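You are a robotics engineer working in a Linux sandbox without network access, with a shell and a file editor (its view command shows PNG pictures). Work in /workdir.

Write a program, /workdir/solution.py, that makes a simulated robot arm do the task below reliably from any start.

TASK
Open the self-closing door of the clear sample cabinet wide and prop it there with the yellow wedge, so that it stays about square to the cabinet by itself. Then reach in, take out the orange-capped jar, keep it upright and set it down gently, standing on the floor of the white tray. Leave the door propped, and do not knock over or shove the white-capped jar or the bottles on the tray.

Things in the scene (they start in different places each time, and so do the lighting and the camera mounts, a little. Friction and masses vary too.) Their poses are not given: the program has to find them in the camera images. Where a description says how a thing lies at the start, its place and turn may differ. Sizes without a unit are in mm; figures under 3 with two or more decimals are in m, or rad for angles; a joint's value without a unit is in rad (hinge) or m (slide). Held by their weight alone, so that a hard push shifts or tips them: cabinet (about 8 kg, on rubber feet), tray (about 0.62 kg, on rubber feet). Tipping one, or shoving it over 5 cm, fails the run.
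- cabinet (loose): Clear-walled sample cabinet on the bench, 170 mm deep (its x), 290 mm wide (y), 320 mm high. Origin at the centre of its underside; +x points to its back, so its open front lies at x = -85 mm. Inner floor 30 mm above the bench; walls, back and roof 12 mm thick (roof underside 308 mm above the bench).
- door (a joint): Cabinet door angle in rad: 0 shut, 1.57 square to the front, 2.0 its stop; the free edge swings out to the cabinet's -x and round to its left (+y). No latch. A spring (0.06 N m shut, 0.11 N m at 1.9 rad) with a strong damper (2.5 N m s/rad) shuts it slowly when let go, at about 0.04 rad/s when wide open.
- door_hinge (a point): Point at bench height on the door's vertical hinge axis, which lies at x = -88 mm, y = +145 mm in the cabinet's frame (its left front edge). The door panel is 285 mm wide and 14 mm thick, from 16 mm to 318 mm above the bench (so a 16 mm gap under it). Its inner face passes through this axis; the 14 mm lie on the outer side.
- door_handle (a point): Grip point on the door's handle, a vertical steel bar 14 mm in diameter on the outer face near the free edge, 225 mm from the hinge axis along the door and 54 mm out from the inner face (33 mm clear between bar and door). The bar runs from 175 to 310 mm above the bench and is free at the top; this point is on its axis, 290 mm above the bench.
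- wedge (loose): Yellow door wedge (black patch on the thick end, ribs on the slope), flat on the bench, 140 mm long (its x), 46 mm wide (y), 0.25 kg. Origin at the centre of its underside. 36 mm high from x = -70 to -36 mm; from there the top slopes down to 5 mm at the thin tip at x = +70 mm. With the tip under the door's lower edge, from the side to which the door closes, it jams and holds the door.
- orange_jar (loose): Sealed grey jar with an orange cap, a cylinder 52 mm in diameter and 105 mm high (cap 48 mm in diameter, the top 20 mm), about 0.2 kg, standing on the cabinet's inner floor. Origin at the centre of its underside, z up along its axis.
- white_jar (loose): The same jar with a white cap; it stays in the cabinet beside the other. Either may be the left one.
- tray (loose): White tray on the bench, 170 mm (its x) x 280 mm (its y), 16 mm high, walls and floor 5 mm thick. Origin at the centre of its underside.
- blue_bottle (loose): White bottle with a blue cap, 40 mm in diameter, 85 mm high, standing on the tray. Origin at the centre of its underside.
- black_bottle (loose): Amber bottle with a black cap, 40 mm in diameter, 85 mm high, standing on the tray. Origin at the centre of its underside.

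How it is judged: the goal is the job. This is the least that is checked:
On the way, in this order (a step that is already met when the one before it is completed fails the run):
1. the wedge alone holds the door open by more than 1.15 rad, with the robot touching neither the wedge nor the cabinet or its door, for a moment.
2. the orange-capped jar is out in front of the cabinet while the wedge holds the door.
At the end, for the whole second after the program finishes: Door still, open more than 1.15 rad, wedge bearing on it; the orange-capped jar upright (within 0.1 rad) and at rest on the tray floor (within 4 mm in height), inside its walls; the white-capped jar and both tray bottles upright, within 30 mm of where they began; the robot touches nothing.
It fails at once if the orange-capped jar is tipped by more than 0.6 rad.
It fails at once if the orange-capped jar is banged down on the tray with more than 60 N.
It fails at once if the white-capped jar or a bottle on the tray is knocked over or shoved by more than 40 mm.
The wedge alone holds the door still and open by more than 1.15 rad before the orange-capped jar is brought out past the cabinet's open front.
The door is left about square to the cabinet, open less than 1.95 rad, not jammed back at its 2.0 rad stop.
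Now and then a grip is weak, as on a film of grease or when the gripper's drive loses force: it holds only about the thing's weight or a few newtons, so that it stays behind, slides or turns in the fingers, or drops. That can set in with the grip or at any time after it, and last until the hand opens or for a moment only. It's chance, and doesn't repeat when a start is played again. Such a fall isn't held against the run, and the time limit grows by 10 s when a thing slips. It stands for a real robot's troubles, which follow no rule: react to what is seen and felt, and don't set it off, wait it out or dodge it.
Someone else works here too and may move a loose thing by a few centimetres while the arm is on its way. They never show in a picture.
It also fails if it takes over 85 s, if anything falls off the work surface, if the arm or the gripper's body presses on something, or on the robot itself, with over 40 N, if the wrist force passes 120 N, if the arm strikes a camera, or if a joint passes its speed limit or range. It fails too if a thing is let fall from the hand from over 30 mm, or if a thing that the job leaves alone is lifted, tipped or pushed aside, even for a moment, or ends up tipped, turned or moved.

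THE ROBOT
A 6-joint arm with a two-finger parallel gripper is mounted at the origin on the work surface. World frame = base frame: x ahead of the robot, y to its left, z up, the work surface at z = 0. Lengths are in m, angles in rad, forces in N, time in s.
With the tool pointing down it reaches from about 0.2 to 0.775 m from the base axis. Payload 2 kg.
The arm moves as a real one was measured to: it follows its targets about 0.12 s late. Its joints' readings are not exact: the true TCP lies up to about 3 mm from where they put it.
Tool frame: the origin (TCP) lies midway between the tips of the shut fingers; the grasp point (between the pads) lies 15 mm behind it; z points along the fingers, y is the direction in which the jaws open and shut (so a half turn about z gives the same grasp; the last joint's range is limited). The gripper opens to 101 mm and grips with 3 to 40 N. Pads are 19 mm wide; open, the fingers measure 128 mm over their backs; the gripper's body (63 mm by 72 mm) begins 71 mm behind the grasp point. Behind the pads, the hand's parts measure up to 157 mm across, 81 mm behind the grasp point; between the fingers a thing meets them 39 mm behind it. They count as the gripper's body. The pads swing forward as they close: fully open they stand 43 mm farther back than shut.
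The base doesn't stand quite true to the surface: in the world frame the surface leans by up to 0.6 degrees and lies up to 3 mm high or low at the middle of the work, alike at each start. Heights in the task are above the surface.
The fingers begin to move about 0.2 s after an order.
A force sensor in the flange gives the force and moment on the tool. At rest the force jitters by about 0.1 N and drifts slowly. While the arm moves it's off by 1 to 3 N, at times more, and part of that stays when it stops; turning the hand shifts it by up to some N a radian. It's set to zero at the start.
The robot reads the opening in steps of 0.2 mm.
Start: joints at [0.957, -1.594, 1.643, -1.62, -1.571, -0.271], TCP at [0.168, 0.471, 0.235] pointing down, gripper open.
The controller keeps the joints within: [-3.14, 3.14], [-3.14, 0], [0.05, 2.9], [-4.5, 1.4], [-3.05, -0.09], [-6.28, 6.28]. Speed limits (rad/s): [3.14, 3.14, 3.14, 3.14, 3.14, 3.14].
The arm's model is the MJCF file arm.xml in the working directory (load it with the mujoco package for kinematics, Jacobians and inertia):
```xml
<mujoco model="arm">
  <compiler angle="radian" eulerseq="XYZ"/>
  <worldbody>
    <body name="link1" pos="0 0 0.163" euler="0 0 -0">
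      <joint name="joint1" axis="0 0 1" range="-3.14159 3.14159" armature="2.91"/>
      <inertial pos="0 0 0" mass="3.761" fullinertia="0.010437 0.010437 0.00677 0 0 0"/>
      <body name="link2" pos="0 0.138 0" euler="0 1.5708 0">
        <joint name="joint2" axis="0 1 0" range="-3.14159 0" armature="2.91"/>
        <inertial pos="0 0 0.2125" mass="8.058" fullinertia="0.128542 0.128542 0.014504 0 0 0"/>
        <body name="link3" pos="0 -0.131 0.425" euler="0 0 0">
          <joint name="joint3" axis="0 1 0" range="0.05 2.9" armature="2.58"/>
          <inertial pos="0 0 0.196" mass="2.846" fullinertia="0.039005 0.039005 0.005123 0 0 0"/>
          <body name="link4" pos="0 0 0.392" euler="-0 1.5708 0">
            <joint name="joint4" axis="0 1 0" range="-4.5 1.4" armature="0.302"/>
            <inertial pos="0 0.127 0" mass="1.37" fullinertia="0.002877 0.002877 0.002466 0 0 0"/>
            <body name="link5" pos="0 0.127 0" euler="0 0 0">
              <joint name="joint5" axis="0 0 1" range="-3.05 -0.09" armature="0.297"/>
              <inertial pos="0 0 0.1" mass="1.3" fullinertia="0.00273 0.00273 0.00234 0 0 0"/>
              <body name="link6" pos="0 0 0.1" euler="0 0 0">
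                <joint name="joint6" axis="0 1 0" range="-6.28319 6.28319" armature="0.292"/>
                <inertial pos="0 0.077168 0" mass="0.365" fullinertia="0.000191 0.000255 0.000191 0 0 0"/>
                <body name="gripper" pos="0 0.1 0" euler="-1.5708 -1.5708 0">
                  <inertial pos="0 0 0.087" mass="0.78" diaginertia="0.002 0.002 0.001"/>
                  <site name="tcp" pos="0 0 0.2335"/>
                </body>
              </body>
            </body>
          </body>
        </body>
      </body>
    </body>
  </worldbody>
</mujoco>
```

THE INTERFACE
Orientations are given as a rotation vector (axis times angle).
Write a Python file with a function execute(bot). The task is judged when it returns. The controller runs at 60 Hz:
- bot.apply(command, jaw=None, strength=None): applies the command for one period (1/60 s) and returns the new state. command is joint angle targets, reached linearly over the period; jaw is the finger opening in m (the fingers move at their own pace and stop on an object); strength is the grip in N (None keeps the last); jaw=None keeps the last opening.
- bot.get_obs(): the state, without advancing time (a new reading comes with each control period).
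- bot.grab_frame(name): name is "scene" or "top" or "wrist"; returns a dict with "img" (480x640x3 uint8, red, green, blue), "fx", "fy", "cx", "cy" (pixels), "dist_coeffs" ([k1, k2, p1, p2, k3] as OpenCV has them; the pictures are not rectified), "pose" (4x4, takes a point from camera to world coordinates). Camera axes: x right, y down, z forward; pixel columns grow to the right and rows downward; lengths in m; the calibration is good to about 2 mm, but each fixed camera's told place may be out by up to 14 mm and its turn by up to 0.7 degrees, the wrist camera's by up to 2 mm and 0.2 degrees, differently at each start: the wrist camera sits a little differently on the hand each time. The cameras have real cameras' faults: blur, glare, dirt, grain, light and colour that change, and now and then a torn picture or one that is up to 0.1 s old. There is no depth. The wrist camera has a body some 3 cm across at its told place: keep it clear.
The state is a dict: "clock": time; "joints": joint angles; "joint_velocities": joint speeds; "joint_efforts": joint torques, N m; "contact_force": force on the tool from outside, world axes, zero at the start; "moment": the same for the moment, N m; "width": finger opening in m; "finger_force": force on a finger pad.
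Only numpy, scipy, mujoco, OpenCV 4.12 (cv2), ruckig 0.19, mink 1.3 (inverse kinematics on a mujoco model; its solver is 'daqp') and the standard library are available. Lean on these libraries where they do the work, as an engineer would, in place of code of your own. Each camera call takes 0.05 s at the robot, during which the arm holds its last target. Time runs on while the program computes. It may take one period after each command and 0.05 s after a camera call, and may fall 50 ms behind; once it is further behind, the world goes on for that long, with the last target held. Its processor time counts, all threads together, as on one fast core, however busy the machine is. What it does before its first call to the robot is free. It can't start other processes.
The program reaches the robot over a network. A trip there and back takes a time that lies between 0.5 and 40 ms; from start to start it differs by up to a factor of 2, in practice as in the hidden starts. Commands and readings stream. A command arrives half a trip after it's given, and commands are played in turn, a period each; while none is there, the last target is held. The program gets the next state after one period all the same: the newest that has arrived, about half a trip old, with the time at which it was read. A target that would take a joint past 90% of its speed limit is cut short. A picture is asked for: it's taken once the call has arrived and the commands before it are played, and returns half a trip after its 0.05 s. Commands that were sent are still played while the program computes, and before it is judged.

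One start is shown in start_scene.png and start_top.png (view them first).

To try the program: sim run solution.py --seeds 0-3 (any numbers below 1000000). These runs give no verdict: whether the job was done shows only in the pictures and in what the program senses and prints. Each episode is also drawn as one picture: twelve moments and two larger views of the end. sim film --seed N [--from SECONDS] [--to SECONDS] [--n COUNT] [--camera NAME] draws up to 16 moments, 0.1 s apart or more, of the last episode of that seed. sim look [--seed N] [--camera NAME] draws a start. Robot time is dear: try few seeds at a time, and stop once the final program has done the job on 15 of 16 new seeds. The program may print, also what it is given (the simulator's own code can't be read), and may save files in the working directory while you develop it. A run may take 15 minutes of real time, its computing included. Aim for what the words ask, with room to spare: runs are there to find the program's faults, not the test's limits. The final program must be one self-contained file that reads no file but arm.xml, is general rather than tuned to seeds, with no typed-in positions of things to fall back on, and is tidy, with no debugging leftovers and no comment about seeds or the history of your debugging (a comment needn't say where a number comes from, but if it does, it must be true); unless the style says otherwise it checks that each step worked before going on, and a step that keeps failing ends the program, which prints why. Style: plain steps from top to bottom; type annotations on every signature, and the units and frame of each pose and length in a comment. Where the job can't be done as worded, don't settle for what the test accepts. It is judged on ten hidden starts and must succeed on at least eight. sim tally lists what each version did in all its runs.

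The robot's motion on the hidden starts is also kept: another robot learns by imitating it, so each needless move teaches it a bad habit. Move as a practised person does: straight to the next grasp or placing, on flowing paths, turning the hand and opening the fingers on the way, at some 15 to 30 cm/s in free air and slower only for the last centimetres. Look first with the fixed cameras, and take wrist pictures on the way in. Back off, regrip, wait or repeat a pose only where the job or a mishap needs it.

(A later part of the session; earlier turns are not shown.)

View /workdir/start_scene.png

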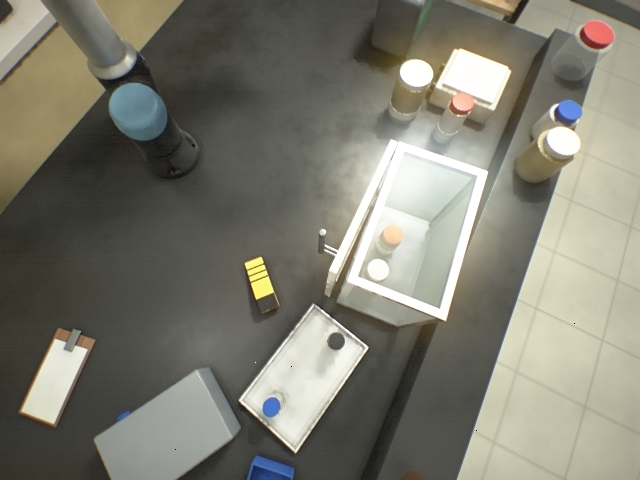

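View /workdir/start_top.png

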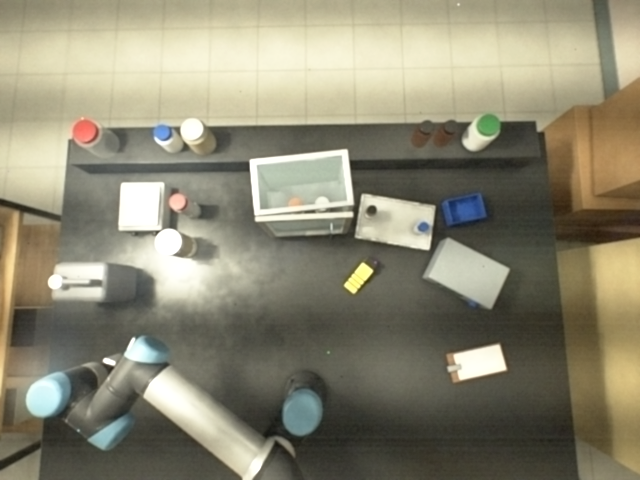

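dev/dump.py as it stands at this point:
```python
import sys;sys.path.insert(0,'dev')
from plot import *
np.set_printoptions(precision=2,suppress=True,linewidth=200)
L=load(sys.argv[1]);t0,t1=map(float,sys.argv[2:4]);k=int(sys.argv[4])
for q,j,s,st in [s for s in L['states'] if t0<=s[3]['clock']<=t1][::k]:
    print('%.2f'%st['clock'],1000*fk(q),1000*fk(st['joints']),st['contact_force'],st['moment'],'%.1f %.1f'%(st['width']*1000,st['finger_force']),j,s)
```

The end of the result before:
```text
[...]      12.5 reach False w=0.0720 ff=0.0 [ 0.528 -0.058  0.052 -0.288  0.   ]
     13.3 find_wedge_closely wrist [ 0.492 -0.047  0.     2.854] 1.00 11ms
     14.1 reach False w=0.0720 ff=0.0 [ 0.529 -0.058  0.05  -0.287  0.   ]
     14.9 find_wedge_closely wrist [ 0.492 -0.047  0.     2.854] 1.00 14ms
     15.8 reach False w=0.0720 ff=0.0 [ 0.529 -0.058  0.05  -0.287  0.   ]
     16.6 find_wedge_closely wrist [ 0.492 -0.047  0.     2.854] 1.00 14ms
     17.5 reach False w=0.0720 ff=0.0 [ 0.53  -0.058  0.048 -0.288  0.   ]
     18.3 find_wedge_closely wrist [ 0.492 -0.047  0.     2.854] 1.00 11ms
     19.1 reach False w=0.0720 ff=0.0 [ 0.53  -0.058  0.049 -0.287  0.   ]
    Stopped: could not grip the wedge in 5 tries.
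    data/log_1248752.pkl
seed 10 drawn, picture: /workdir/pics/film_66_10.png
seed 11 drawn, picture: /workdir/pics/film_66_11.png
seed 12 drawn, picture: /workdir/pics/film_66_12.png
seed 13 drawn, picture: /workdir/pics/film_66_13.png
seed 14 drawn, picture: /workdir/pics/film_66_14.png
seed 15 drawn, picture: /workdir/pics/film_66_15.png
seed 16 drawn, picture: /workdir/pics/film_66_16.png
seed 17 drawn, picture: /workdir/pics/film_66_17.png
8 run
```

```bash
cd /workdir; python dev/dump.py 1248752 12.25 12.7 1; python dev/clear.py 1248752; python dev/plot.py 1248752 10 20 "[0,2,6,7,8,12]"; sim film --seed 17 --from 12.0 --to 12.7 --n 4;sim film --seed 17 --from 12.0 --to 12.7 --n 4 --camera top
```

View /workdir/pics/f.png

View /workdir/pics/film_66_17.png

```text
12.26 [523.04 -56.06  59.18] [509.45 -51.95  72.93] [ 3.18 -0.11  0.18] [0.03 0.15 0.13] 72.0 0.0 0.072 20.0
12.28 [524.73 -56.57  57.3 ] [511.42 -52.56  71.01] [ 4.12 -0.36 -0.53] [0.03 0.13 0.14] 72.0 0.0 0.072 20.0
12.29 [526.31 -57.05  55.45] [513.39 -53.15  69.08] [ 3.64 -0.7   0.36] [0.03 0.12 0.13] 72.0 0.0 0.072 20.0
12.31 [527.76 -57.49  53.64] [515.33 -53.74  67.16] [ 4.07 -0.9   0.01] [0.02 0.1  0.12] 72.0 0.0 0.072 20.0
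12.32 [529.09 -57.89  51.85] [517.21 -54.32  65.22] [ 4.91 -1.89  0.38] [0.07 0.12 0.15] 72.0 0.0 0.072 20.0
12.34 [530.28 -58.25  50.1 ] [519.05 -54.87  63.3 ] [ 4.1  -2.26  0.83] [0.02 0.11 0.13] 72.0 0.0 0.072 20.0
12.36 [531.34 -58.57  48.38] [520.81 -55.41  61.39] [ 3.89 -3.01  0.02] [0.03 0.06 0.12] 72.0 0.0 0.072 20.0
12.38 [532.26 -58.85  46.7 ] [522.5  -55.92  59.5 ] [ 4.12 -2.54 -0.28] [0.06 0.06 0.14] 72.0 0.0 0.072 20.0
12.39 [533.05 -59.09  45.05] [524.1  -56.41  57.64] [ 3.64 -2.57  0.3 ] [-0.    0.06  0.13] 72.0 0.0 0.072 20.0
12.41 [533.71 -59.29  43.43] [525.59 -56.86  55.79] [ 2.82 -2.63  0.12] [0.01 0.04 0.12] 72.0 0.0 0.072 20.0
12.43 [534.25 -59.45  41.84] [526.98 -57.29  53.97] [ 3.13 -2.57 -0.27] [0.01 0.04 0.11] 72.0 0.0 0.072 20.0
12.44 [534.69 -59.58  40.28] [527.94 -57.7   52.1 ] [-22.49  -3.59   7.05] [-0.07  6.88  1.6 ] 72.0 0.0 0.072 20.0
12.46 [527.94 -57.7   52.1 ] [528.16 -58.02  50.04] [-23.53  -4.72   3.78] [-0.37  7.41  1.69] 72.0 0.0 0.072 20.0
12.47 [527.94 -57.7   52.1 ] [528.47 -58.31  48.  ] [-24.19  -3.16   2.94] [-0.41  7.32  1.65] 72.0 0.0 0.072 20.0
12.49 [527.94 -57.7   52.1 ] [528.7  -58.46  46.53] [-10.9   -4.88  -5.91] [-0.57  4.08  1.05] 72.0 0.0 0.072 20.0
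12.51 [527.93 -57.69  52.11] [528.59 -58.37  45.92] [-6.02 -2.02 -6.07] [0.08 2.71 0.74] 72.0 0.0 0.072 20.0
12.53 [527.9  -57.68  52.14] [528.42 -58.18  46.17] [-4.44 -1.08 -2.89] [0.16 2.3  0.64] 72.0 0.0 0.072 20.0
12.54 [527.84 -57.67  52.2 ] [528.34 -58.06  46.93] [-3.07 -1.73 -1.41] [0.17 1.83 0.53] 72.0 0.0 0.072 20.0
12.56 [527.74 -57.64  52.3 ] [528.29 -57.96  47.85] [-2.29 -0.88  0.16] [0.14 1.46 0.43] 72.0 0.0 0.072 20.0
12.57 [527.57 -57.59  52.47] [528.26 -57.9   48.74] [-0.35 -1.49  0.39] [0.11 1.12 0.37] 72.0 0.0 0.072 20.0
12.59 [527.32 -57.51  52.72] [528.23 -57.85  49.53] [ 0.29 -1.95  0.42] [0.11 0.82 0.31] 72.0 0.0 0.072 20.0
12.61 [526.97 -57.41  53.08] [528.19 -57.82  50.2 ] [ 1.02 -2.51  0.6 ] [0.09 0.55 0.25] 72.0 0.0 0.072 20.0
12.62 [526.5  -57.27  53.56] [528.14 -57.78  50.77] [ 2.14 -2.45  0.77] [0.05 0.3  0.17] 72.0 0.0 0.072 20.0
12.64 [525.89 -57.09  54.18] [528.04 -57.74  51.26] [ 3.   -2.31  0.7 ] [0.07 0.12 0.16] 72.0 0.0 0.072 20.0
12.66 [525.13 -56.86  54.97] [527.9  -57.68  51.68] [ 3.08 -2.3   0.91] [0.07 0.1  0.14] 72.0 0.0 0.072 20.0
12.68 [524.19 -56.58  55.92] [527.66 -57.62  52.09] [ 3.69 -2.56  0.44] [0.05 0.09 0.14] 72.0 0.0 0.072 20.0
12.69 [523.08 -56.24  57.06] [527.34 -57.52  52.49] [ 3.53 -2.06  0.21] [0.05 0.05 0.14] 72.0 0.0 0.072 20.0
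1248752 cam-cab 31@11 scenecam 347@3 body-cab 23@19 wrist-cab 42@17 self 239@12 elbow 933@12 cam-door 134@8 body-door 52@8 wrist-door 255@8
picture: /workdir/pics/part_4_17.png
picture: /workdir/pics/part_5_17.png
```

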